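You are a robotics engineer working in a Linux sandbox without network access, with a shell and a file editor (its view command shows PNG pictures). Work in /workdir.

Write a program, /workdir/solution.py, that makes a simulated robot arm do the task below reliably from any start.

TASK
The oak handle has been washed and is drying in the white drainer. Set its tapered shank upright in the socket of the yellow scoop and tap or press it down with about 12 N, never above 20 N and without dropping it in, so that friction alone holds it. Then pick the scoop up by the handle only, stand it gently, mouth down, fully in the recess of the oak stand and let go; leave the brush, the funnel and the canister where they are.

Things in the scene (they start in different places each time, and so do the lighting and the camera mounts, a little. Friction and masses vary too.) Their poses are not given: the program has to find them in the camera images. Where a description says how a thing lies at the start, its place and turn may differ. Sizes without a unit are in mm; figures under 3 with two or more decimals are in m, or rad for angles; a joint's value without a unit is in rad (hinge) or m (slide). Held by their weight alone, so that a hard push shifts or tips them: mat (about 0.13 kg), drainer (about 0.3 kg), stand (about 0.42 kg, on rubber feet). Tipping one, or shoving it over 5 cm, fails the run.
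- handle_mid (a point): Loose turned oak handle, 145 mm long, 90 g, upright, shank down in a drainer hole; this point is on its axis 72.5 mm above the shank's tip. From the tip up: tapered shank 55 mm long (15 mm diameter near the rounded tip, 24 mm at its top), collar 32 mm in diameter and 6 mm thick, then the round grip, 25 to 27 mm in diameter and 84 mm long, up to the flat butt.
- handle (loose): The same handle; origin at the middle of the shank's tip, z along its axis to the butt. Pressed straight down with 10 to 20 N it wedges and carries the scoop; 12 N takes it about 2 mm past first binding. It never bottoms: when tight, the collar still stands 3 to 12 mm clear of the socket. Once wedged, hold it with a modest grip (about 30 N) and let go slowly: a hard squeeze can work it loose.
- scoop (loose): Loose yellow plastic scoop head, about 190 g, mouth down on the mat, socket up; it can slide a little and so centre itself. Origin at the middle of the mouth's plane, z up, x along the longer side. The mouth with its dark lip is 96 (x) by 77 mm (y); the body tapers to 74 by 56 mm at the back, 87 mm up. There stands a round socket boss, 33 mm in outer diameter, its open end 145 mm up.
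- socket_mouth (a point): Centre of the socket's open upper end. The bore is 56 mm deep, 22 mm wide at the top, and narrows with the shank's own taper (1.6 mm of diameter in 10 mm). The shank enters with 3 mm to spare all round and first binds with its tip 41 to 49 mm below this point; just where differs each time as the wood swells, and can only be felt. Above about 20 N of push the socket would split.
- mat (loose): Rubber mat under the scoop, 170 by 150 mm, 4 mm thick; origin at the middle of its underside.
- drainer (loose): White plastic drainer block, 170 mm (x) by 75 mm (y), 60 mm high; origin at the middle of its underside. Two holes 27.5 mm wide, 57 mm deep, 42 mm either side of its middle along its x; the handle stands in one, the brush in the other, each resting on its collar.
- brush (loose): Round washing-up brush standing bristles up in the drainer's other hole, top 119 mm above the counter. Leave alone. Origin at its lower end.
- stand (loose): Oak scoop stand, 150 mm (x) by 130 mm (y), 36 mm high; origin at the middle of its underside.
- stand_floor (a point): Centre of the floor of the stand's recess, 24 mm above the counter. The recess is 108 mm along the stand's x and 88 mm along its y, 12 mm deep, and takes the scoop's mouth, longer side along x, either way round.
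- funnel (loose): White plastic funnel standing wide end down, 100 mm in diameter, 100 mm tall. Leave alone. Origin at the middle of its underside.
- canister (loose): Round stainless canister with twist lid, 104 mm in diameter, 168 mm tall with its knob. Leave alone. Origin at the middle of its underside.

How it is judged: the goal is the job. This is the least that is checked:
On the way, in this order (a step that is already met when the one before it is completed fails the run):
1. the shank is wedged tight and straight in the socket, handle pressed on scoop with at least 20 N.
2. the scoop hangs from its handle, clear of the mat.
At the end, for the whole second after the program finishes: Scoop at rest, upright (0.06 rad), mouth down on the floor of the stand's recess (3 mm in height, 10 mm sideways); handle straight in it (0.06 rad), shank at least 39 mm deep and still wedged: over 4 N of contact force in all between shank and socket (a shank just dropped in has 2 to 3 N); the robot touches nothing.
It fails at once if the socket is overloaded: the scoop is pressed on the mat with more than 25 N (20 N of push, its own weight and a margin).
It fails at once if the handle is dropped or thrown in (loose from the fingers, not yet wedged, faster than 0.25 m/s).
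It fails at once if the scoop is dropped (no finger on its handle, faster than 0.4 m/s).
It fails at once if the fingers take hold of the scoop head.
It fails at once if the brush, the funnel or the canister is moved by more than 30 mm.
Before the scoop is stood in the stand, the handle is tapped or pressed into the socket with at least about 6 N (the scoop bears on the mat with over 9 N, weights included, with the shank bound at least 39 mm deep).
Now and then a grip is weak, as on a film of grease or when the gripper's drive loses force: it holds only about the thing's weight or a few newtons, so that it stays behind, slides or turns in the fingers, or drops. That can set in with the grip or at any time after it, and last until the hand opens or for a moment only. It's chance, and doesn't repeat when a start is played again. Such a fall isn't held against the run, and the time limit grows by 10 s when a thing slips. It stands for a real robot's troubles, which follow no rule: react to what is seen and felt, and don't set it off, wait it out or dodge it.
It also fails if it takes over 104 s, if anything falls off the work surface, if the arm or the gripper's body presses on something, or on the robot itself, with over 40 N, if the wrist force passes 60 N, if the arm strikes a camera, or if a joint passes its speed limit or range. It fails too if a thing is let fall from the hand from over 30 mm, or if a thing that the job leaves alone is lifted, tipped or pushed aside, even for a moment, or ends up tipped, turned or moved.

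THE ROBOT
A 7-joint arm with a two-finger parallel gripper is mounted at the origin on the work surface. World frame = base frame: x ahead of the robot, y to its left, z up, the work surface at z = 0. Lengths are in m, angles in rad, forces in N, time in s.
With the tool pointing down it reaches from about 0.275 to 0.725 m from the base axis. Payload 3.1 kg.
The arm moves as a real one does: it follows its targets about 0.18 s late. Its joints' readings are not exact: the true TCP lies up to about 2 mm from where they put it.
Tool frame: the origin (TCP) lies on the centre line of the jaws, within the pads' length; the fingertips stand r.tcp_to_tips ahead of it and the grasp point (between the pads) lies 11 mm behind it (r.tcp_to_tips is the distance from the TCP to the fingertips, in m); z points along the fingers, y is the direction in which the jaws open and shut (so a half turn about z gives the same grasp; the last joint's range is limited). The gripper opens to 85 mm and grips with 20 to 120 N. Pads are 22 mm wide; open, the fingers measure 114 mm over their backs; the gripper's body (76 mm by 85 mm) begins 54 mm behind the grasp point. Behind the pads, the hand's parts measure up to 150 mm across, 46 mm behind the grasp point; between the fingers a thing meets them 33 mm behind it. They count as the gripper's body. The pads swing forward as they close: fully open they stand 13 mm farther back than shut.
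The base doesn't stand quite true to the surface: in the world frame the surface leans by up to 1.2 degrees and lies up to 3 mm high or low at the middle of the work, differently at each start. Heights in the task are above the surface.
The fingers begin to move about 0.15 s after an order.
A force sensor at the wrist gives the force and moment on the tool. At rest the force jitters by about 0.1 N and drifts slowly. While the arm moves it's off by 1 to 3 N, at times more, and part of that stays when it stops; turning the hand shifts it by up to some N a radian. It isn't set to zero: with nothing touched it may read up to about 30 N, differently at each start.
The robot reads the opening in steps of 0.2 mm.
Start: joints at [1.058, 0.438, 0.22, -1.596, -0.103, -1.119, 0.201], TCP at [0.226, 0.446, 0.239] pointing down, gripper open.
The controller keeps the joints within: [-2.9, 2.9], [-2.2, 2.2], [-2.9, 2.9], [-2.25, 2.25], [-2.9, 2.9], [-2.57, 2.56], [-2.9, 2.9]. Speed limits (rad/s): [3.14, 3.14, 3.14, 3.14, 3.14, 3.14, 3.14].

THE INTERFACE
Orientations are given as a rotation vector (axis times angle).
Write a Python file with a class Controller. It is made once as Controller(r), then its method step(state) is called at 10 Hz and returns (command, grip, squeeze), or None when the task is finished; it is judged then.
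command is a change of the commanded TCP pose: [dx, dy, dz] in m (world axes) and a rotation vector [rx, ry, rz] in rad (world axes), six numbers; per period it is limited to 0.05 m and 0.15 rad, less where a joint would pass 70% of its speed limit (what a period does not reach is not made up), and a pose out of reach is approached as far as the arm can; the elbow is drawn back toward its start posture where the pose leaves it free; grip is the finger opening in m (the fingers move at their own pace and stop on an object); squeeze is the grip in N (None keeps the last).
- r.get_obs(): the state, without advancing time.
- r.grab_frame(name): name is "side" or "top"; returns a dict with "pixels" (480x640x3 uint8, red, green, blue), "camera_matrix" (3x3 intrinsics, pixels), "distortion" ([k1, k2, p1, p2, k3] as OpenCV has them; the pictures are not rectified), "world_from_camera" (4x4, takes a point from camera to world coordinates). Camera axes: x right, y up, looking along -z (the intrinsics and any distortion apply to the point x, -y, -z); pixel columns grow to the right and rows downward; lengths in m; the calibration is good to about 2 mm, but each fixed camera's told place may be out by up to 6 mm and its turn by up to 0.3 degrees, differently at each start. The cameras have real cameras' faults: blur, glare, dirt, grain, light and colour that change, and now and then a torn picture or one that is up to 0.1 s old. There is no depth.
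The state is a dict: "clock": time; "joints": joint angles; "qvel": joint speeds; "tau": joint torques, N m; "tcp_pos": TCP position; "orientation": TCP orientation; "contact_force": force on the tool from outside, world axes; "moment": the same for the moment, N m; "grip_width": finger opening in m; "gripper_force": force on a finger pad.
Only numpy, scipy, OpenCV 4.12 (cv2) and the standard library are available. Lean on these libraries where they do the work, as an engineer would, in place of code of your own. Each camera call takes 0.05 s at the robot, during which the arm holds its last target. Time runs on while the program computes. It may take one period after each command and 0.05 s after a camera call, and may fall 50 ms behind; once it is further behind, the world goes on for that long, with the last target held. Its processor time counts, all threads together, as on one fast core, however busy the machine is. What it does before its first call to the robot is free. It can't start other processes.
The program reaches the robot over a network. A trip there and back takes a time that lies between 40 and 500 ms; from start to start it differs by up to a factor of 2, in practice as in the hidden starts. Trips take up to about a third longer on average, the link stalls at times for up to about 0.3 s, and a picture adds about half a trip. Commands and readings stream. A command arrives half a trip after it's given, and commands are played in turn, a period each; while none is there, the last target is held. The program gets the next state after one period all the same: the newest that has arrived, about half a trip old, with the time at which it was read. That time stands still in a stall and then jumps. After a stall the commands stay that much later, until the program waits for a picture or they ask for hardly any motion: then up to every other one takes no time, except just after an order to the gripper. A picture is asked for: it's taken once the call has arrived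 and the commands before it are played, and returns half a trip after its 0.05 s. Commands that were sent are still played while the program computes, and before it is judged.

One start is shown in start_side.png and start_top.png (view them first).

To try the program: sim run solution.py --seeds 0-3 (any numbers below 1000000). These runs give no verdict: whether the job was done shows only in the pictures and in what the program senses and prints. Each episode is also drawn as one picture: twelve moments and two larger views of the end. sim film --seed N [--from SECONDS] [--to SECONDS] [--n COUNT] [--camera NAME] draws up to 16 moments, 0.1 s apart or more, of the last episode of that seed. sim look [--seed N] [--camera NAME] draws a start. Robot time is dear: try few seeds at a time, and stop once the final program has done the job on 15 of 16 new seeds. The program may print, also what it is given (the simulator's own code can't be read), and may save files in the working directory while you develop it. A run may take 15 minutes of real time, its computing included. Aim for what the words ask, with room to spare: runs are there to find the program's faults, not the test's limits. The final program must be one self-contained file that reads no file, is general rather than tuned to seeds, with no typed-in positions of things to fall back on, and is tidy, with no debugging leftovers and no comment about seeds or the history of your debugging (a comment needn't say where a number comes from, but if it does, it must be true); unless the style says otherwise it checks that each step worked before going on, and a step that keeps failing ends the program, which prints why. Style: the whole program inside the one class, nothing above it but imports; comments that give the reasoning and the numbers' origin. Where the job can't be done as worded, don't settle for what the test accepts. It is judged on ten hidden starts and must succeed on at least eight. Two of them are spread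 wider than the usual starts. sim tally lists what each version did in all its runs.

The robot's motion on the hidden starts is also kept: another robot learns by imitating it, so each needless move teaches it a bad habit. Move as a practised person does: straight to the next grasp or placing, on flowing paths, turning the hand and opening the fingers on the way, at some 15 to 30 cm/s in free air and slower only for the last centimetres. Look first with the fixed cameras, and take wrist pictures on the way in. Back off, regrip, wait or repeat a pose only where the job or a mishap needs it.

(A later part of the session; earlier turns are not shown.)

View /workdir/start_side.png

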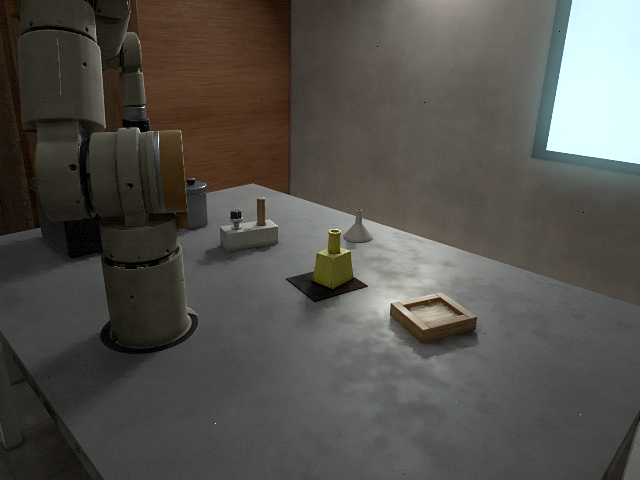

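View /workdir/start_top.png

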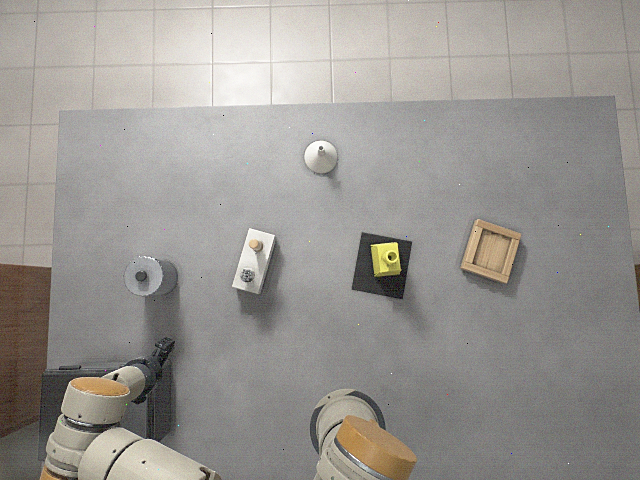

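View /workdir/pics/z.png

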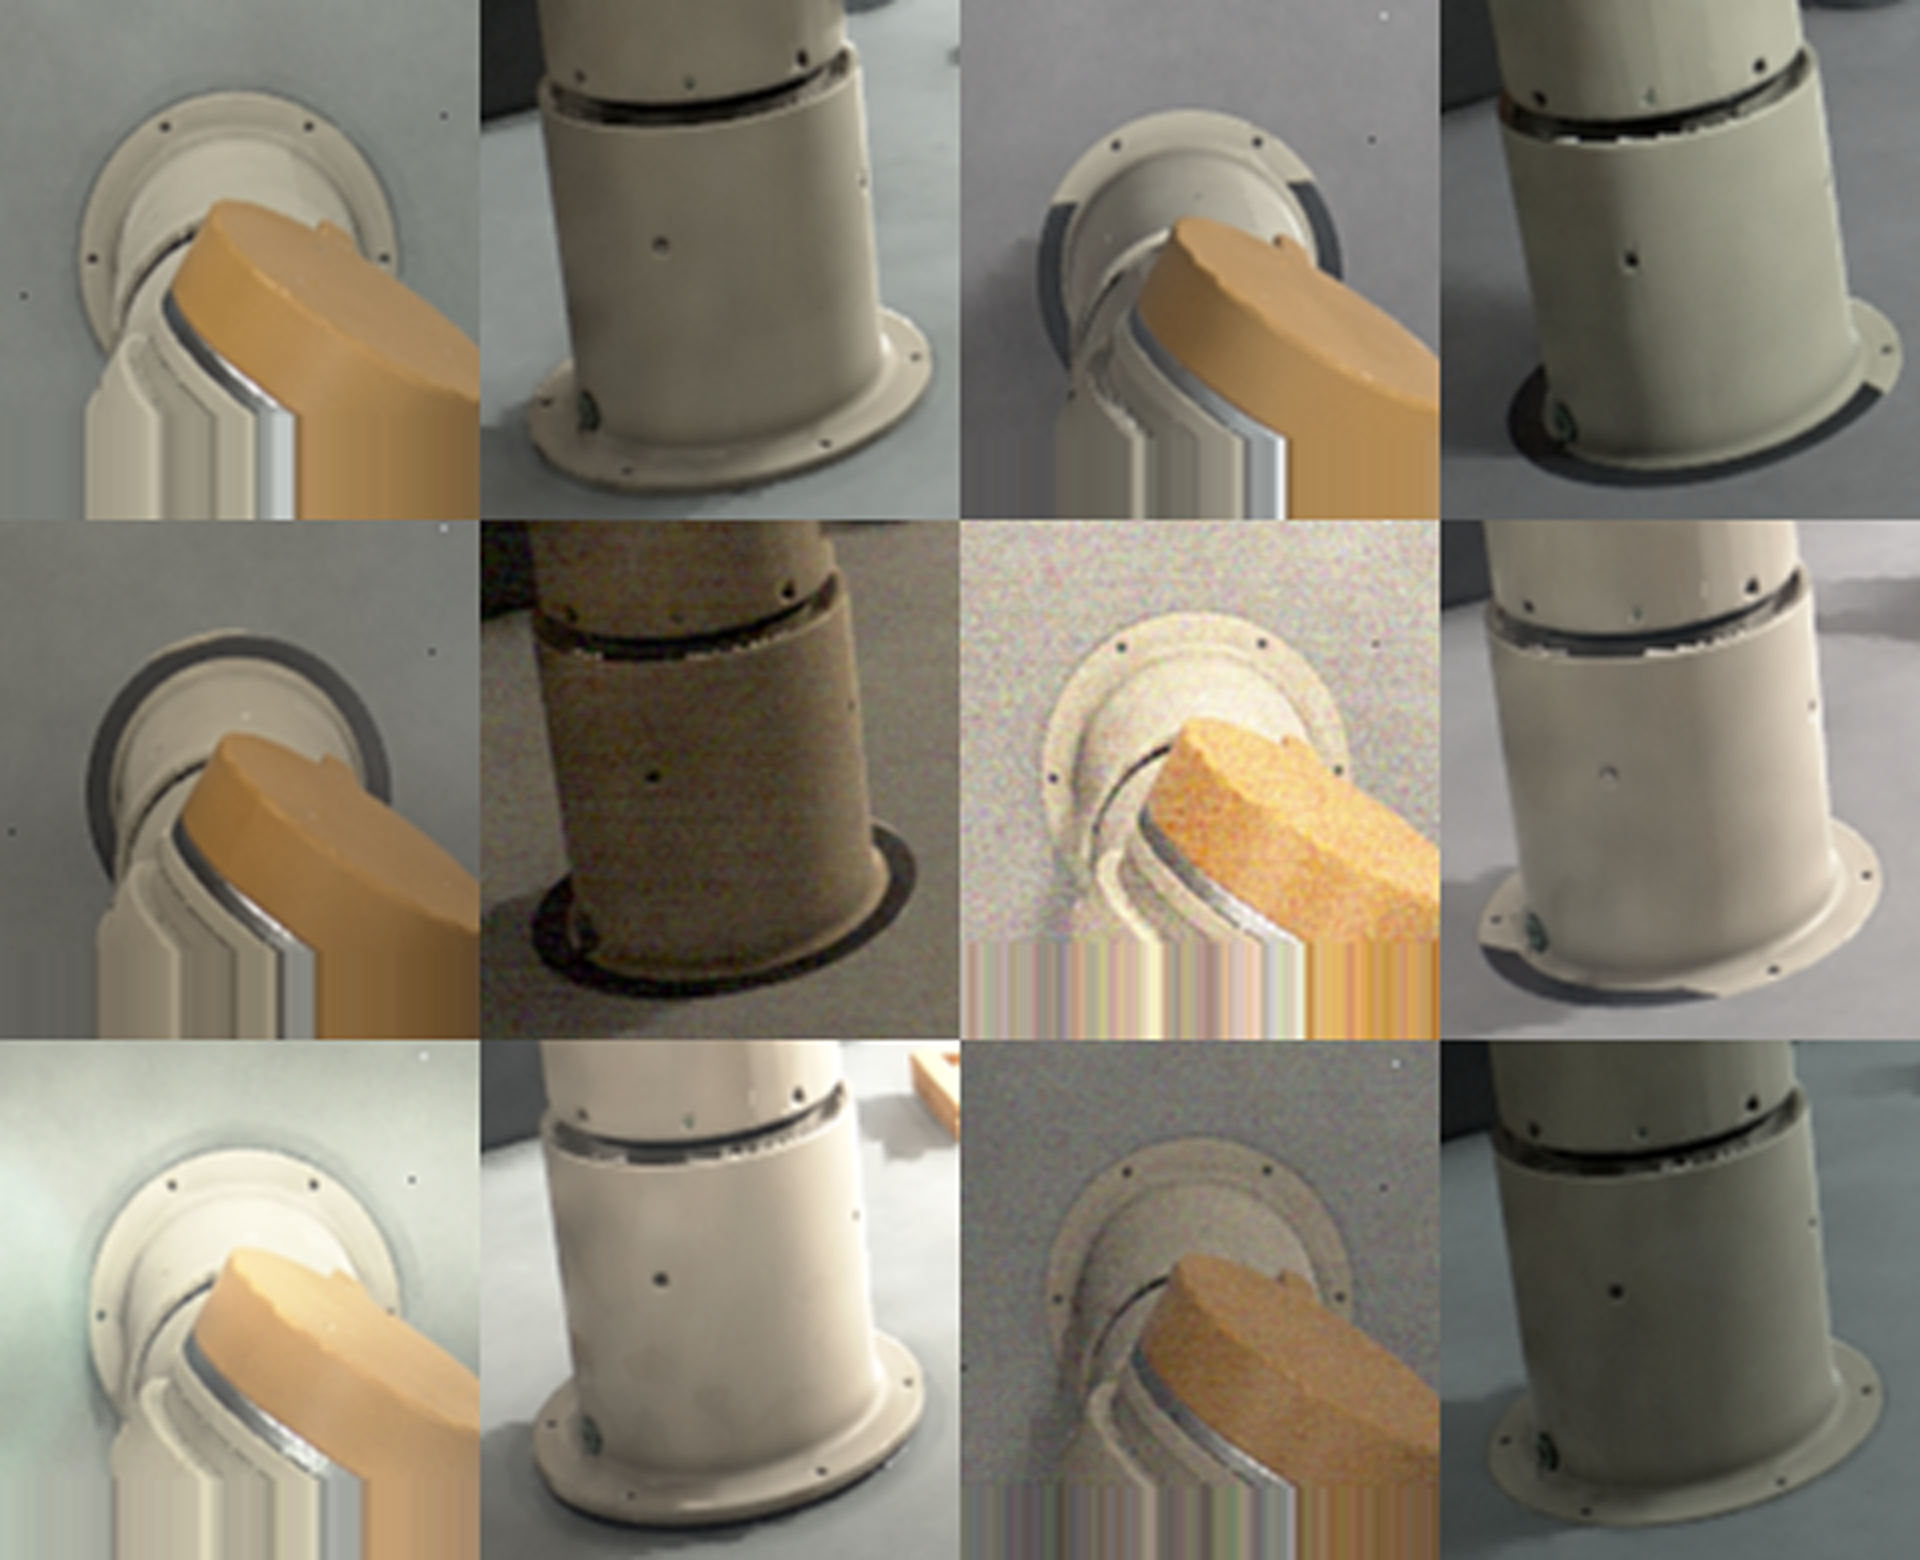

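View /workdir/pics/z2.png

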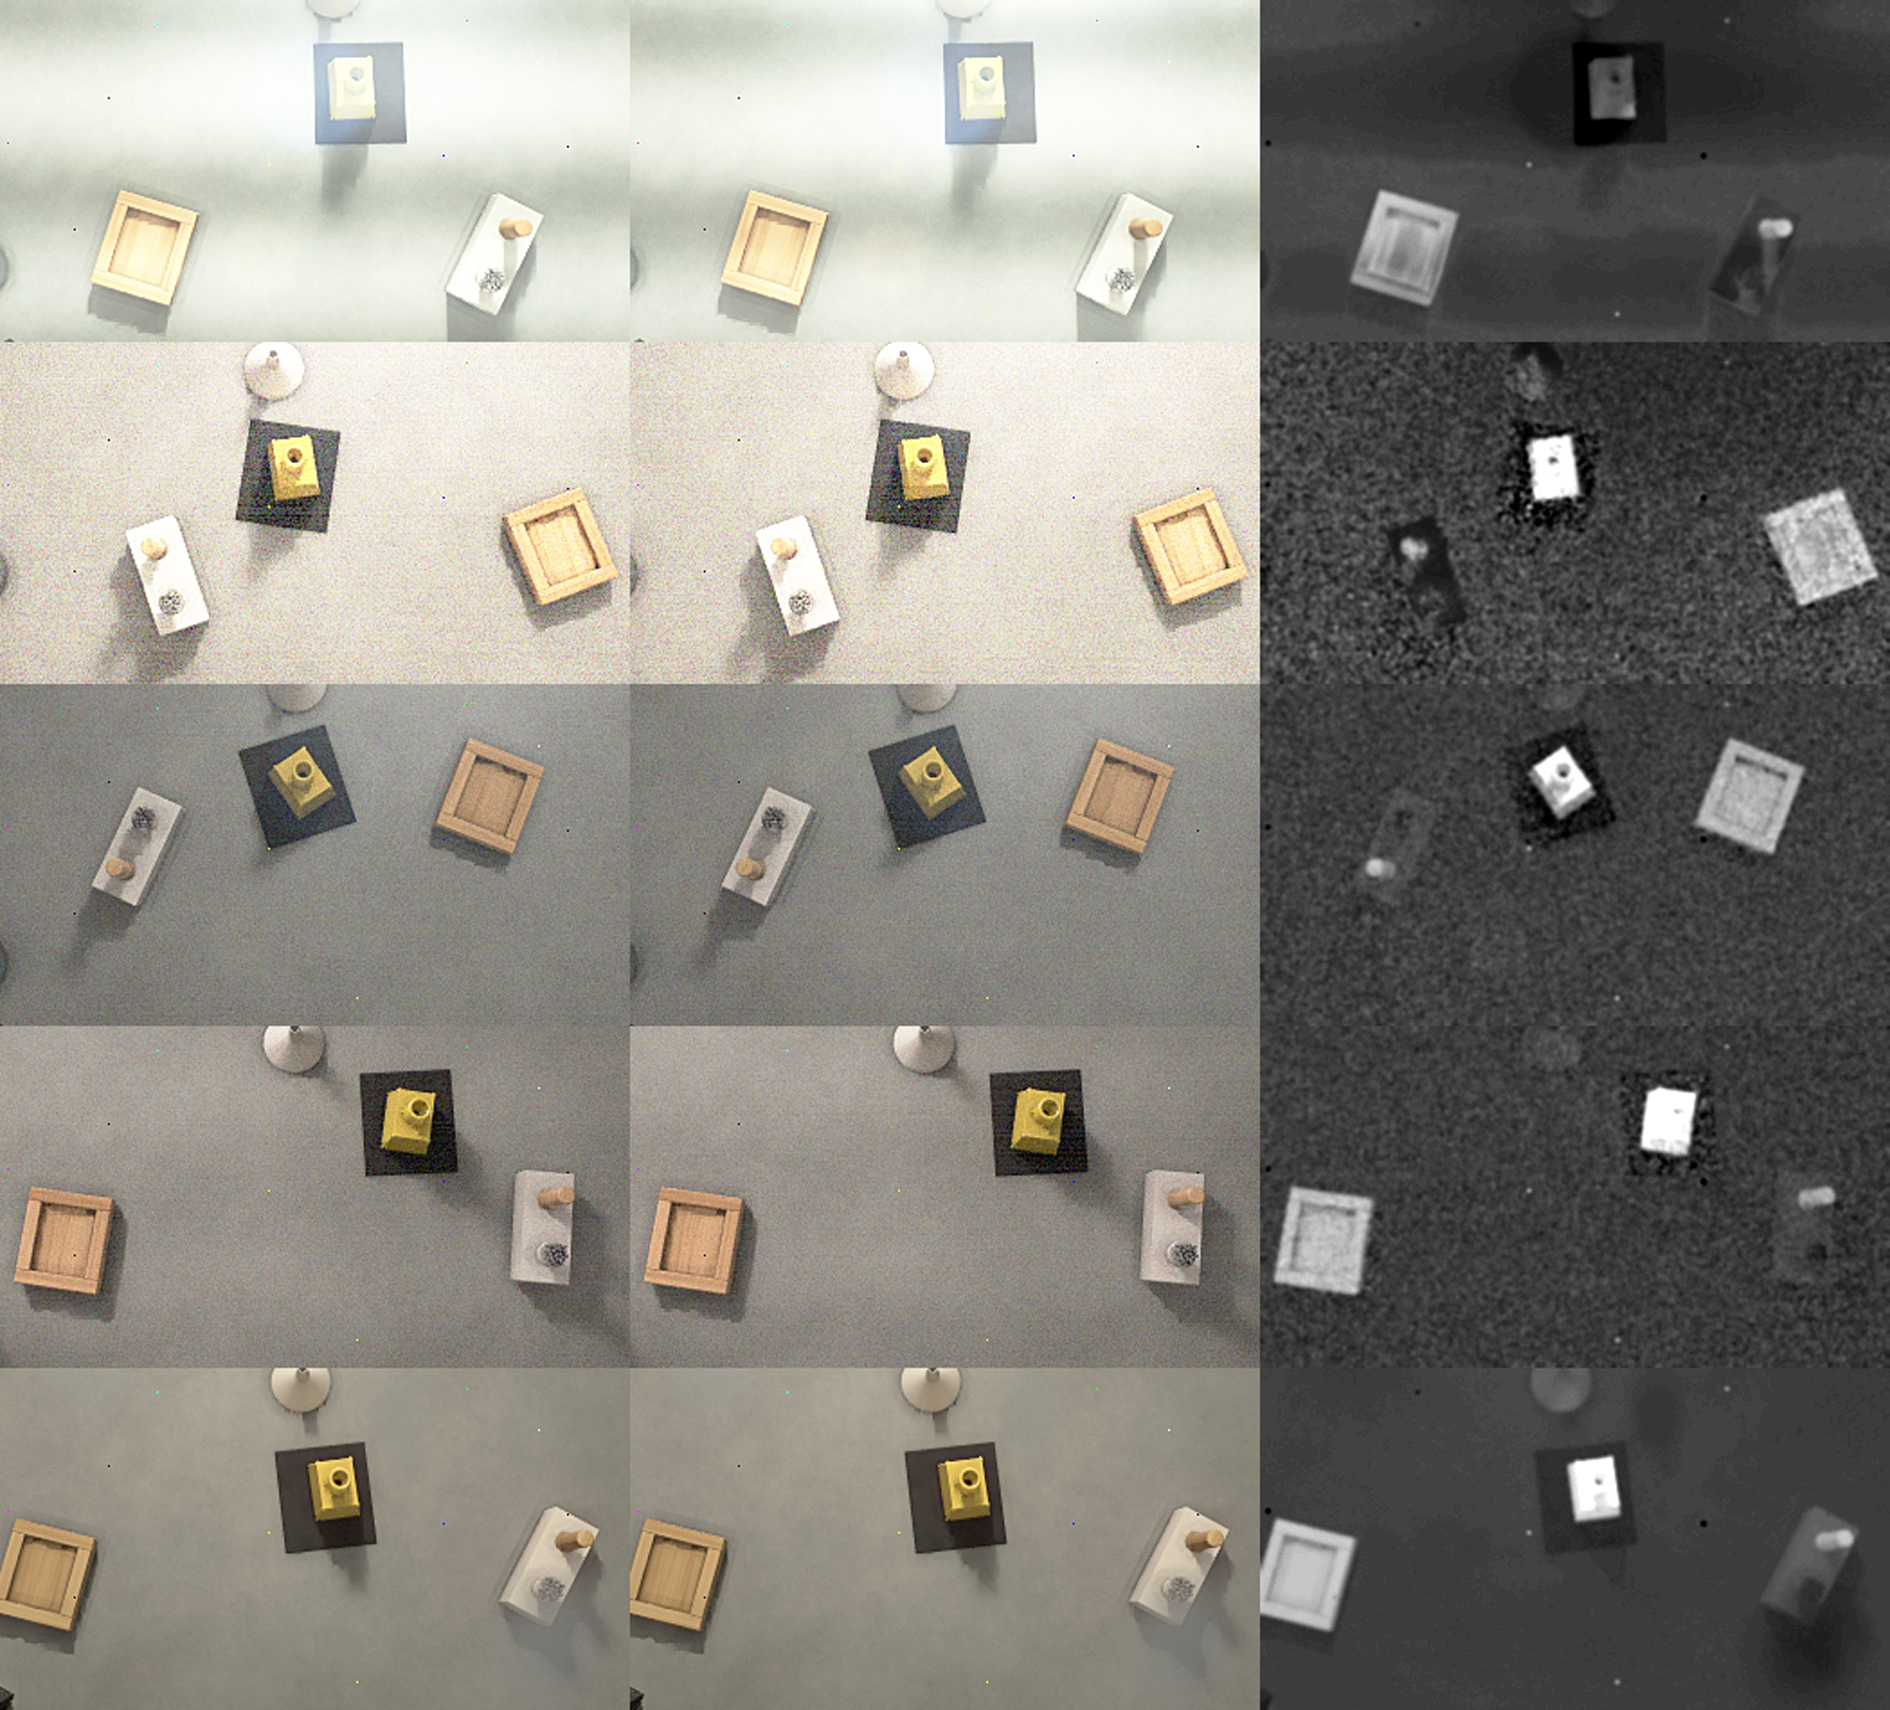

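```bash
cd /workdir; cat > vis.py <<'E'
import cv2
import numpy as np
from scipy.spatial.transform import Rotation

class Vision:
    D = dict(flange=.1, flange_z=.004, post=.078, post_z=.16, lipx=.092, lipy=.073, lipz=.005, backx=.074, backy=.056, backz=.087,
             boss=.033, bossz=.145, bore=.022, grip=.026, butt=.145, standx=.15, standy=.13, stand0=.003, standz=.036, drx=.17, dry=.075, drz=.06, matx=.17, maty=.15)
    def __init__(self):
        self.build()
    def build(self):
        D = self.D
        box, cone = self.box, self.cone
        self.shapes = {
            'base': [cone(2*D['flange'], D['flange_z']-1e-4, 2*D['flange'], D['flange_z'], 'top'), cone(2*D['post'], .01, 2*D['post'], D['post_z'], 'side')],
            'mat': [box((D['matx'], D['maty']), 0, (D['matx'], D['maty']), .002, 'top')],
            'scoop': [box((D['lipx'], D['lipy']), D['lipz'], (D['backx'], D['backy']), D['backz']), cone(D['boss'], .087, D['boss'], D['bossz'], 'top side'),
                      cone(D['bore'], D['bossz'], D['bore'], D['bossz']+1e-4, 'top')],
            'stand': [box((D['standx'], D['standy']), D['stand0'], (D['standx'], D['standy']), D['standz']), box((.108, .088), D['standz'], (.108, .088), D['standz']+1e-4, 'top')],
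            'drainer': [box((D['drx'], D['dry']), 0, (D['drx'], D['dry']), D['drz'])],
            'handle': [cone(.015, 0, .024, .055, 'bottom side'), cone(.032, .055, .032, .061, 'bottom'), cone(D['grip'], .061, D['grip'], D['butt'], 'top side')],
        }
    def box(self, low, z0, high, z1, edges='bottom top side'):
        ring = np.array([[1, 1], [-1, 1], [-1, -1], [1, -1]]) / 2
        return self.solid(ring * low, z0, ring * high, z1, edges)
    def cone(self, low, z0, high, z1, edges):
        a = np.linspace(0, 2*np.pi, int(max(16, 300*high)), endpoint=False)
        ring = np.c_[np.cos(a), np.sin(a)] / 2 / np.cos(a[1]/2)**.67
        return self.solid(ring * low, z0, ring * high, z1, edges)
    @staticmethod
    def solid(low, z0, high, z1, edges):
        n = len(low)
        low, high = np.c_[low, np.full(n, z0)], np.c_[high, np.full(n, z1)]
        normals = np.vstack([np.cross(np.roll(low, -1, 0) - low, high - low), [0, 0, -1], [0, 0, 1]])
        normals /= np.linalg.norm(normals, axis=1, keepdims=True)
        offsets = (normals * np.vstack([low, low[0], high[0]])).sum(1)
        rows = []
        for i in range(n):
            j = (i + 1) % n
            for kind, a, b, face in (('bottom', low[i], low[j], n), ('top', high[i], high[j], n + 1), ('side', low[j], high[j], j)):
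                if kind in edges:
                    length = np.linalg.norm(b - a)
                    for t in np.linspace(0, 1, max(1, round(length / .009) - 1) + 2)[1:-1]:
                        rows.append((a + t * (b - a), (b - a) / length, (i, face), normals[i] @ normals[face] < .7))
        points, along, faces, sharp = map(np.array, zip(*rows))
        return dict(points=points, along=along, faces=faces, sharp=sharp, normals=normals, offsets=offsets)
    @staticmethod
    def matrix(v):
        T = np.eye(4)
        T[:3, :3], T[:3, 3] = cv2.Rodrigues(np.asarray(v[3:], float))[0], v[:3]
        return T
    def pose(self, name):
        T = self.matrix(self.est[name])
        if name in self.told:
            return self.told[name]['world_from_camera'] @ T
        return T if name == 'base' else self.matrix(self.est['surface']) @ T
    def project(self, cam, T, points):
        C = self.pose(cam)
        q = ((points @ T[:3, :3].T + T[:3, 3] - C[:3, 3]) @ C[:3, :3] * [1, -1, -1]) @ self.told[cam]['camera_matrix'].T
        return q[:, :2] / q[:, 2:]
    def backproject(self, cam, pixels, z):
        C = np.linalg.inv(self.matrix(self.est['surface'])) @ self.pose(cam)
        rays = (np.c_[pixels, np.ones(len(pixels))] @ np.linalg.inv(self.told[cam]['camera_matrix']).T * [1, -1, -1]) @ C[:3, :3].T
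        return C[:3, 3] + rays * (z - C[2, 3]) / rays[:, 2:]
    def outline(self, cam, name, T, others=()):
        eye = self.pose(cam)[:3, 3]
        local = (eye - T[:3, 3]) @ T[:3, :3]
        points, along = [], []
        for s in self.shapes[name]:
            front = (s['normals'] @ local > s['offsets'])[s['faces']].sum(1)
            seen = (front == 1) | ((front == 2) & s['sharp'])
            points.append(s['points'][seen]); along.append(s['along'][seen])
        points, along = np.vstack(points), np.vstack(along)
        for other, U in others:
            p = (points @ T[:3, :3].T + T[:3, 3] - U[:3, 3]) @ U[:3, :3]
            ray = (eye - U[:3, 3]) @ U[:3, :3] - p
            free = np.ones(len(p), bool)
            for s in self.shapes[other]:
                slope = ray @ s['normals'].T
                t = (s['offsets'] - p @ s['normals'].T) / slope
                free &= np.where(slope < 0, t, 1e-3).max(1) >= np.where(slope > 0, t, 1).min(1)
            points, along = points[free], along[free]
        uv = self.project(cam, T, points)
        d = self.project(cam, T, points + 1e-3 * along) - uv
        return points, uv, d[:, ::-1] * [1, -1] / np.linalg.norm(d, axis=1, keepdims=True)
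    def take(self, cam, f):
        self.told[cam] = f
        lab = cv2.cvtColor(f['pixels'], cv2.COLOR_RGB2LAB).astype(np.float32)
        lab = cv2.GaussianBlur(lab * np.float32([1, 2, 2]), (0, 0), .6)
        f['lab'] = lab
        f['grad'] = [cv2.Scharr(lab, cv2.CV_32F, *d, scale=1/32) for d in ((1, 0), (0, 1))]
    def contrast(self, cam, where, normal):
        where = where.astype(np.float32)
        gx, gy = (cv2.remap(g, where, None, cv2.INTER_CUBIC) for g in self.told[cam]['grad'])
        normal = normal.astype(np.float32)
        return gx * normal[:, None, :1] + gy * normal[:, None, 1:]
    def best_shift(self, cam, uv, normal, reach):
        shifts = np.mgrid[-reach:reach + 1, -reach:reach + 1].reshape(2, -1).T
        g = np.linalg.norm(self.contrast(cam, uv[:, None] + shifts, normal), axis=2)
        score = (g / (g + 15)).mean(0)
        return score.max(), shifts[score.argmax()]
    def match(self, cam, uv, normal, reach):
        steps = np.arange(-2.5, 2.51, .25)
        line = uv[:, None] + steps[:, None] * normal[:, None]
        tangent = (normal[:, ::-1] * [1, -1])[:, None]
        g = np.linalg.norm(sum(self.contrast(cam, line + k * tangent, normal) for k in (-1, 0, 1)), axis=2) / 3
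        left, mid, right = g[:, :-2], g[:, 1:-1], g[:, 2:]
        score = mid * ((mid > left) & (mid >= right)) * np.exp(-.5 * (steps[1:-1] / reach) ** 2)
        at = np.arange(len(uv)), score.argmax(1)
        fine = .125 * (right[at] - left[at]) / np.maximum(2 * mid[at] - left[at] - right[at], 1e-6)
        weight = np.where(score[at] > 1, mid[at] / (mid[at] + 8), 0)
        return uv + (steps[1:-1][at[1]] + np.clip(fine, -.2, .2))[:, None] * normal, weight
    def blobs(self):
        b = cv2.GaussianBlur(self.told['top']['lab'][..., 2], (0, 0), 1.5)
        ground = cv2.medianBlur((b / 2).astype(np.uint8), 121) * 2.
        warm = b - np.minimum(ground, cv2.morphologyEx(b, cv2.MORPH_OPEN, np.ones((41, 41))) + 4)
        n, labels, stats, centres = cv2.connectedComponentsWithStats((warm > 12).astype(np.uint8))
        found = []
        for i in np.flatnonzero(stats[:, 4] > 30)[1:]:
            v, u = np.nonzero(labels == i)
            peak = np.percentile(warm[v, u], 95)
            core = np.c_[u, v][warm[v, u] > peak / 2]
            p = self.backproject('top', core, .05)[:, :2]
            c = p.mean(0)
            if c[0] > .15 and .25 < np.hypot(*c) < .76:
                found.append(dict(pixels=core, size=sorted(cv2.minAreaRect(p.astype(np.float32))[1]), peak=peak, c=c))
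        return found
    def place(self, name, pixel, height, z, turns, reach, offset=0.):
        c = self.backproject('top', [pixel], height)[0]
        best = -1
        for yaw in turns:
            v = np.array([c[0] - offset * np.cos(yaw), c[1] - offset * np.sin(yaw), z, 0, 0, yaw])
            _, uv, normal = self.outline('top', name, self.matrix(self.est['surface']) @ self.matrix(v))
            score, shift = self.best_shift('top', uv, normal, reach)
            if score > best:
                v[:3] += self.backproject('top', [pixel + shift], height)[0] - c
                best, self.est[name] = score, v
    def coarse(self):
        bl = self.blobs(); self.bl = bl
        def pick(size):
            return min(bl, key=lambda b: np.abs(np.log(np.divide(b['size'], size))).sum() + 20 / b['peak'])['pixels'].mean(0)
        half = np.radians(np.arange(-90, 90, 4))
        self.place('stand', pick((.132, .152)), .03, 0, half, 2)
        self.place('scoop', pick((.075, .095)), .045, .004, half, 2)
        h = pick((.032, .042))
        self.place('handle', h, .105, .005, [0], 3)
        h = self.project('top', self.pose('handle'), np.array([[0,0,.055]]))[0]
        self.place('drainer', h, .06, 0, np.radians(np.arange(-180, 180, 4)), 1, .042)
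    def fit(self, cams, names, free, rounds=4, reach=6):
        keys = [(n, i) for n, s in free.items() for i in range(6) if s[i]]
        sigma = np.array([free[n][i] for n, i in keys])
        start = np.array([self.est[n][i] for n, i in keys])
        def errors(x):
            for (n, i), value in zip(keys, start + sigma * x):
                self.est[n][i] = value
            return np.concatenate([((self.project(c, self.pose(n), p) - uv) * nor).sum(1) for c, n, p, uv, nor, w in seen])
        x = np.zeros(len(keys))
        for k in range(rounds):
            seen = []
            bodies = [(n, self.pose(n)) for n in names]
            for cam in cams:
                for name, T in bodies:
                    p, uv, normal = self.outline(cam, name, T, bodies)
                    if k == 0:
                        uv = uv + self.best_shift(cam, uv, normal, reach if cam == 'side' or name == 'base' else 1)[1]
                    uv, w = self.match(cam, uv, normal, 1.5 if k < 2 else 1.)
                    seen.append((cam, name, p, uv, normal, w))
            weight = np.concatenate([s[-1] for s in seen])
            e = errors(x)
            J = np.array([errors(x + 1e-3 * d) - e for d in np.eye(len(x))]).T / 1e-3
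            dx = np.zeros(len(x))
            for it in range(6):
                w = weight / (1 + ((e + J @ dx) / (.5 if k or it > 1 else 3)) ** 2) / .7 ** 2
                H = J.T * w @ J + np.eye(len(x))
                dx = -np.linalg.solve(H, J.T @ (w * e) + x)
            x = x + dx
            e = errors(x)
        self.seen, self.e, self.sd = seen, e, dict(zip(keys, sigma * np.sqrt(np.diag(np.linalg.inv(H)))))
        return e, weight
    def survey(self, frames):
        self.told = {}
        self.est = {n: np.zeros(6) for n in ('top', 'side', 'surface', 'base')}
        for c in frames: self.take(c, frames[c])
        self.coarse()
        flat = [.05, .05, 0, 0, 0, .3]
        cam = [.003] * 3 + [.0025] * 3
        self.free = dict(top=cam, side=cam, surface=[0, 0, .008, .012, .012, 0], scoop=flat, stand=flat, drainer=flat, handle=[.05, .05, 0, 0, 0, 0])
        self.names = ['base', 'scoop', 'stand', 'drainer', 'handle']
        return self.fit(['top', 'side'], self.names, self.free)
E
cat > tv.py <<'E'
import pickle,time,sys,numpy as np,cv2
from vis import Vision
np.set_printoptions(precision=1,suppress=True,linewidth=200)
def overlay(v,Z=6):
    rows=[]
    for cam in('top','side'):
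        row=[]
        for c,n,p,uv,nor,w in v.seen:
            if c!=cam: continue
            m=v.project(c,v.pose(n),p);R=55 if n=='base' else 22 if n=='handle' else 42
            o=np.round((m.max(0)+m.min(0))/2)-R; z=380/(2*R)
            im=cv2.warpAffine(v.told[c]['pixels'][...,::-1],np.array([[z,0,-o[0]*z],[0,z,-o[1]*z]]),(380,380),flags=cv2.INTER_CUBIC)
            for a,b,ww in zip(m,uv,w):
                cv2.circle(im,tuple(np.round((a-o)*z).astype(int).tolist()),1,(0,0,255),-1)
                if ww>0: cv2.circle(im,tuple(np.round((b-o)*z).astype(int).tolist()),1,(0,255,0),-1)
            row.append(im)
        rows.append(np.hstack(row))
    return np.vstack(rows)
if __name__=='__main__':
  for s in range(24):
    fr=pickle.load(open(f'data/start_{s}.pkl','rb'))[1];out=[]
    for k in (1,0):
        v=Vision();t=time.process_time();e,w=v.survey({c:fr[c][k] for c in fr});t=time.process_time()-t
        out.append(np.r_[(v.pose('scoop')@[0,0,.145,1])[:3],(v.pose('handle')@[0,0,.12,1])[:3],v.est['surface'][3:5]])
    hole=np.linalg.inv(v.pose('drainer'))@v.pose('handle')[:,3]
    print(s,'%.2fs'%t,len(v.bl),'inl %.2f'%np.mean((abs(e)<.6)&(w>0)),'hole',hole[:2]*1e3,'zmid %.1f'%(1e3*(v.matrix(v.est['surface'])@[.5,0,0,1])[2]),'tilt',v.est['surface'][3:5]*1e3,'rep',(out[0]-out[1])*1e3,v.est['top']*1e3,v.est['side']*1e3)
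    cv2.imwrite(f'pics/ov{s}.png',overlay(v))
  print({k:round(1e3*x,1) for k,x in v.sd.items()})
  cv2.imwrite('pics/ov.png',np.vstack([cv2.imread(f'pics/ov{s}.png') for s in(0,3)]))
E
OMP_NUM_THREADS=1 python3 tv.py
```

View /workdir/pics/ov.png

```text
0 0.16s 4 inl 0.79 hole [42.1 -0.3] zmid 10.0 tilt [12.1  2.3] rep [-0.   0.   0.   0.   0.   0.   0.1 -0.2] [ 3.3 -3.3  5.5 -4.2 -1.6 -1.2] [ 0.1  6.5 -3.5  2.4  0.9 -0.2]
1 0.15s 4 inl 0.76 hole [41.7 -0.6] zmid -12.2 tilt [-6.6 17.8] rep [ 2.4  2.5 -1.8  2.6  3.  -1.6  0.4 -0.2] [ 3.1  0.3  0.6 -1.7 -4.  -0.9] [-1.7 -5.4  2.  -1.9  3.8  2.9]
2 0.16s 4 inl 0.77 hole [40.3  0.2] zmid 9.7 tilt [12.4 -2.7] rep [ 0.2  0.1 -0.2 -0.  -0.  -0.2  0.2  0.8] [ 1.5 -4.3  5.9 -5.5 -1.1 -1.7] [ 0.9  2.3 -1.1 -0.4  1.  -0.2]
3 0.15s 4 inl 0.73 hole [43.3  0.2] zmid 4.8 tilt [ -0.3 -11.2] rep [ 0.  -0.  -0.   0.1 -0.1 -0.1 -0.2  0. ] [-1.9 -1.7  3.7 -3.4  0.2 -2.8] [-0.3  4.9 -2.7  3.9  1.9 -2.1]
4 0.16s 4 inl 0.78 hole [41.4 -0.7] zmid -6.0 tilt [-2.6 14. ] rep [-0.8 -0.5  0.5 -0.9 -0.3  0.5 -0.  -0.4] [-4.2  2.4  0.6  3.   3.4  2.3] [-3.2 -2.2 -1.9 -1.  -1.4 -2. ]
5 0.15s 4 inl 0.61 hole [42.9 -0.6] zmid 9.5 tilt [39.   6.8] rep [  0.9   1.   -1.6   2.    2.4  -7.9 -20.9  -2.8] [ 3.9 -1.4  3.6 -3.  -1.6 -2. ] [ 0.6  5.2 -6.4  1.9  0.1  2.1]
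6 0.16s 3 inl 0.81 hole [41.9  0.8] zmid 3.6 tilt [-2.5 10.9] rep [ 0.6 -0.2 -0.2  1.1 -0.1 -0.3  0.1 -0.2] [ 1.2  0.4 -0.9  0.9 -0.8 -3.5] [ 4.3 -2.   1.7 -2.4  0.5  4.1]
7 0.15s 5 inl 0.69 hole [42.7  0.6] zmid 8.3 tilt [13.7 -6.8] rep [-0.9 -0.2  0.3 -0.6 -0.2  0.2 -0.5  0.1] [-1.3  0.4  6.1 -2.4 -0.3 -2.3] [ 2.7  3.  -5.   2.3 -1.3 -0.5]
8 0.17s 4 inl 0.66 hole [43.8 -0. ] zmid 1.0 tilt [-13.1  28.2] rep [ -0.7  -0.6   0.3   0.3  -0.3  -1.4   7.5 -20.6] [ 0.1 -0.4  0.6 -4.1 -1.2 -0.9] [-2.9  0.1 -4.1  4.8  1.4  2.2]
9 0.17s 7 inl 0.71 hole [41.4 -0.2] zmid 3.2 tilt [-4.2 15.5] rep [ 3.6  1.1 -1.8  3.4  1.  -1.7  0.8 -0.4] [ 1.8 -3.9  1.8 -5.3 -2.6  1.1] [ 3.5  0.4  2.1  1.2 -2.6  0.7]
10 0.16s 4 inl 0.78 hole [41.2  0.1] zmid 2.0 tilt [ 6.2 17.8] rep [-0.1 -0.3 -0.3 -0.3 -0.2 -0.1 -0.7 -0.9] [ 1.7 -1.7  2.6 -2.4 -1.8  0.4] [ 2.9 -2.5  2.5 -2.  -1.1  1. ]
11 0.15s 3 inl 0.71 hole [41.5 -0.1] zmid 5.2 tilt [-6.9 -9.1] rep [ 0.4  0.4 -0.3  0.4  0.2 -0.2  0.8  1.4] [ 0.1  3.1  1.5  2.5  0.4 -1. ] [ 0.2  1.8 -2.4  0.6  0.4 -0.6]
12 0.15s 4 inl 0.74 hole [42.8  0.8] zmid 7.1 tilt [-8.1 -7.8] rep [ 0.1  0.2 -0.4  0.8 -0.3 -0.4  0.7  0.8] [ 0.4 -2.3  5.7 -3.8 -2.2  3.4] [ 1.6  1.7  1.3  1.5 -3.  -3.6]
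13 0.16s 3 inl 0.76 hole [42.4  0.5] zmid 4.0 tilt [ 3.3 15. ] rep [ 6.3  3.7 -2.8  5.5  4.1 -2.3  3.2 -2.6] [ 0.7 -2.6  3.7 -4.1 -2.1 -3. ] [ 2.3  1.  -3.   2.   0.9  0.4]
14 0.16s 3 inl 0.75 hole [42.4  0.7] zmid 9.5 tilt [-6.6 -9.2] rep [ 0.2  0.   0.2  0.2 -0.1  0.1 -0.2 -0.1] [ 2.3  0.3  5.3 -1.3 -3.  -1.9] [ 2.9  5.3 -0.9  3.2  0.8 -1.8]
15 0.15s 4 inl 0.78 hole [40.4 -0.3] zmid 2.7 tilt [18.4  1.1] rep [ 0.   0.   0.1 -0.1  0.   0.1 -0.   0.2] [ 1.5 -2.5  2.  -2.2 -1.2 -0.7] [-0.4  5.4  2.   2.2  1.9 -0.9]
16 0.16s 3 inl 0.75 hole [42.7  0.6] zmid 11.4 tilt [-8.7 -0.5] rep [-0.5  0.7  0.1 -0.9  0.5  0.1 -0.1  0.1] [-1.6  1.2  5.8 -0.2  0.   0.7] [ 0.1  1.7  0.1  0.9 -0.5 -2.6]
17 0.16s 3 inl 0.78 hole [41.9 -0.7] zmid 2.4 tilt [11.5 -3.2] rep [ 0.2 -0.2  0.3 -0.  -0.3  0.3 -0.  -0.7] [ 2.9  0.5  2.4 -0.2 -4.1 -0.9] [ 1.4  0.3 -1.4 -0.   1.1 -0.2]
18 0.16s 5 inl 0.75 hole [40.1 -1.2] zmid 8.6 tilt [11.4 -9.9] rep [-0.   0.  -0.1  0.  -0.5 -0.4 -1.1 -0.8] [ 0.6 -2.   5.6 -4.6 -1.6  1.3] [-0.4  0.9  2.6 -0.2  0.3 -1.4]
19 0.16s 4 inl 0.79 hole [40.7 -0.6] zmid 8.7 tilt [ 8.  -6.9] rep [ 0.   0.  -0.  -0.   0.  -0.  -0.   0.1] [ 2.1 -2.   9.4 -4.8 -3.4 -2. ] [ 0.9  1.9 -5.6  1.2  1.3 -1.2]
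20 0.16s 4 inl 0.76 hole [42.5  0.1] zmid 9.9 tilt [-14.5  -9.3] rep [-0.2 -0.   0.1 -0.1  0.  -0.  -0.2 -0.4] [-2.  -0.7  4.  -1.8  0.8 -2.8] [ 0.1  4.2 -3.9  3.2  1.5 -2.5]
21 0.17s 3 inl 0.74 hole [42.4  0.6] zmid -4.9 tilt [-11.2  16.7] rep [-1.8  0.2  0.4 -1.4  0.2  0.   0.8  0.7] [-0.3 -0.1 -1.8 -0.3 -1.8 -3.2] [ 1.8 -2.3 -5.6  2.1  0.3  1.8]
22 0.15s 4 inl 0.72 hole [41.5 -1. ] zmid -1.1 tilt [-7.4  9.1] rep [-2.8 -4.8  2.5 -3.2 -5.8  2.6  0.1  0.7] [-1.8 -0.1  2.2 -1.6  0.7 -2.5] [ 0.5 -1.8 -0.6  0.5  1.5  0. ]
23 0.15s 5 inl 0.77 hole [40.9  0.4] zmid 5.4 tilt [-11.4  -1.5] rep [ 0.3 -0.5  0.2  0.  -0.3  0.5 -1.  -0.7] [-0.2 -2.   3.1 -2.7  0.   0.4] [ 1.3  2.7 -3.2  2.  -1.9 -1.9]
{('top', 0): np.float64(2.2), ('top', 1): np.float64(2.3), ('top', 2): np.float64(2.0), ('top', 3): np.float64(1.6), ('top', 4): np.float64(1.6), ('top', 5): np.float64(1.7), ('side', 0): np.float64(1.9), ('side', 1): np.float64(1.9), ('side', 2): np.float64(1.8), ('side', 3): np.float64(1.7), ('side', 4): np.float64(1.5), ('side', 5): np.float64(2.0), ('surface', 2): np.float64(1.5), ('surface', 3): np.float64(1.9), ('surface', 4): np.float64(3.1), ('scoop', 0): np.float64(0.9), ('scoop', 1): np.float64(1.1), ('scoop', 5): np.float64(11.2), ('stand', 0): np.float64(1.0), ('stand', 1): np.float64(1.1), ('stand', 5): np.float64(6.3), ('drainer', 0): np.float64(1.1), ('drainer', 1): np.float64(1.1), ('drainer', 5): np.float64(5.7), ('handle', 0): np.float64(1.2), ('handle', 1): np.float64(1.2)}
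```

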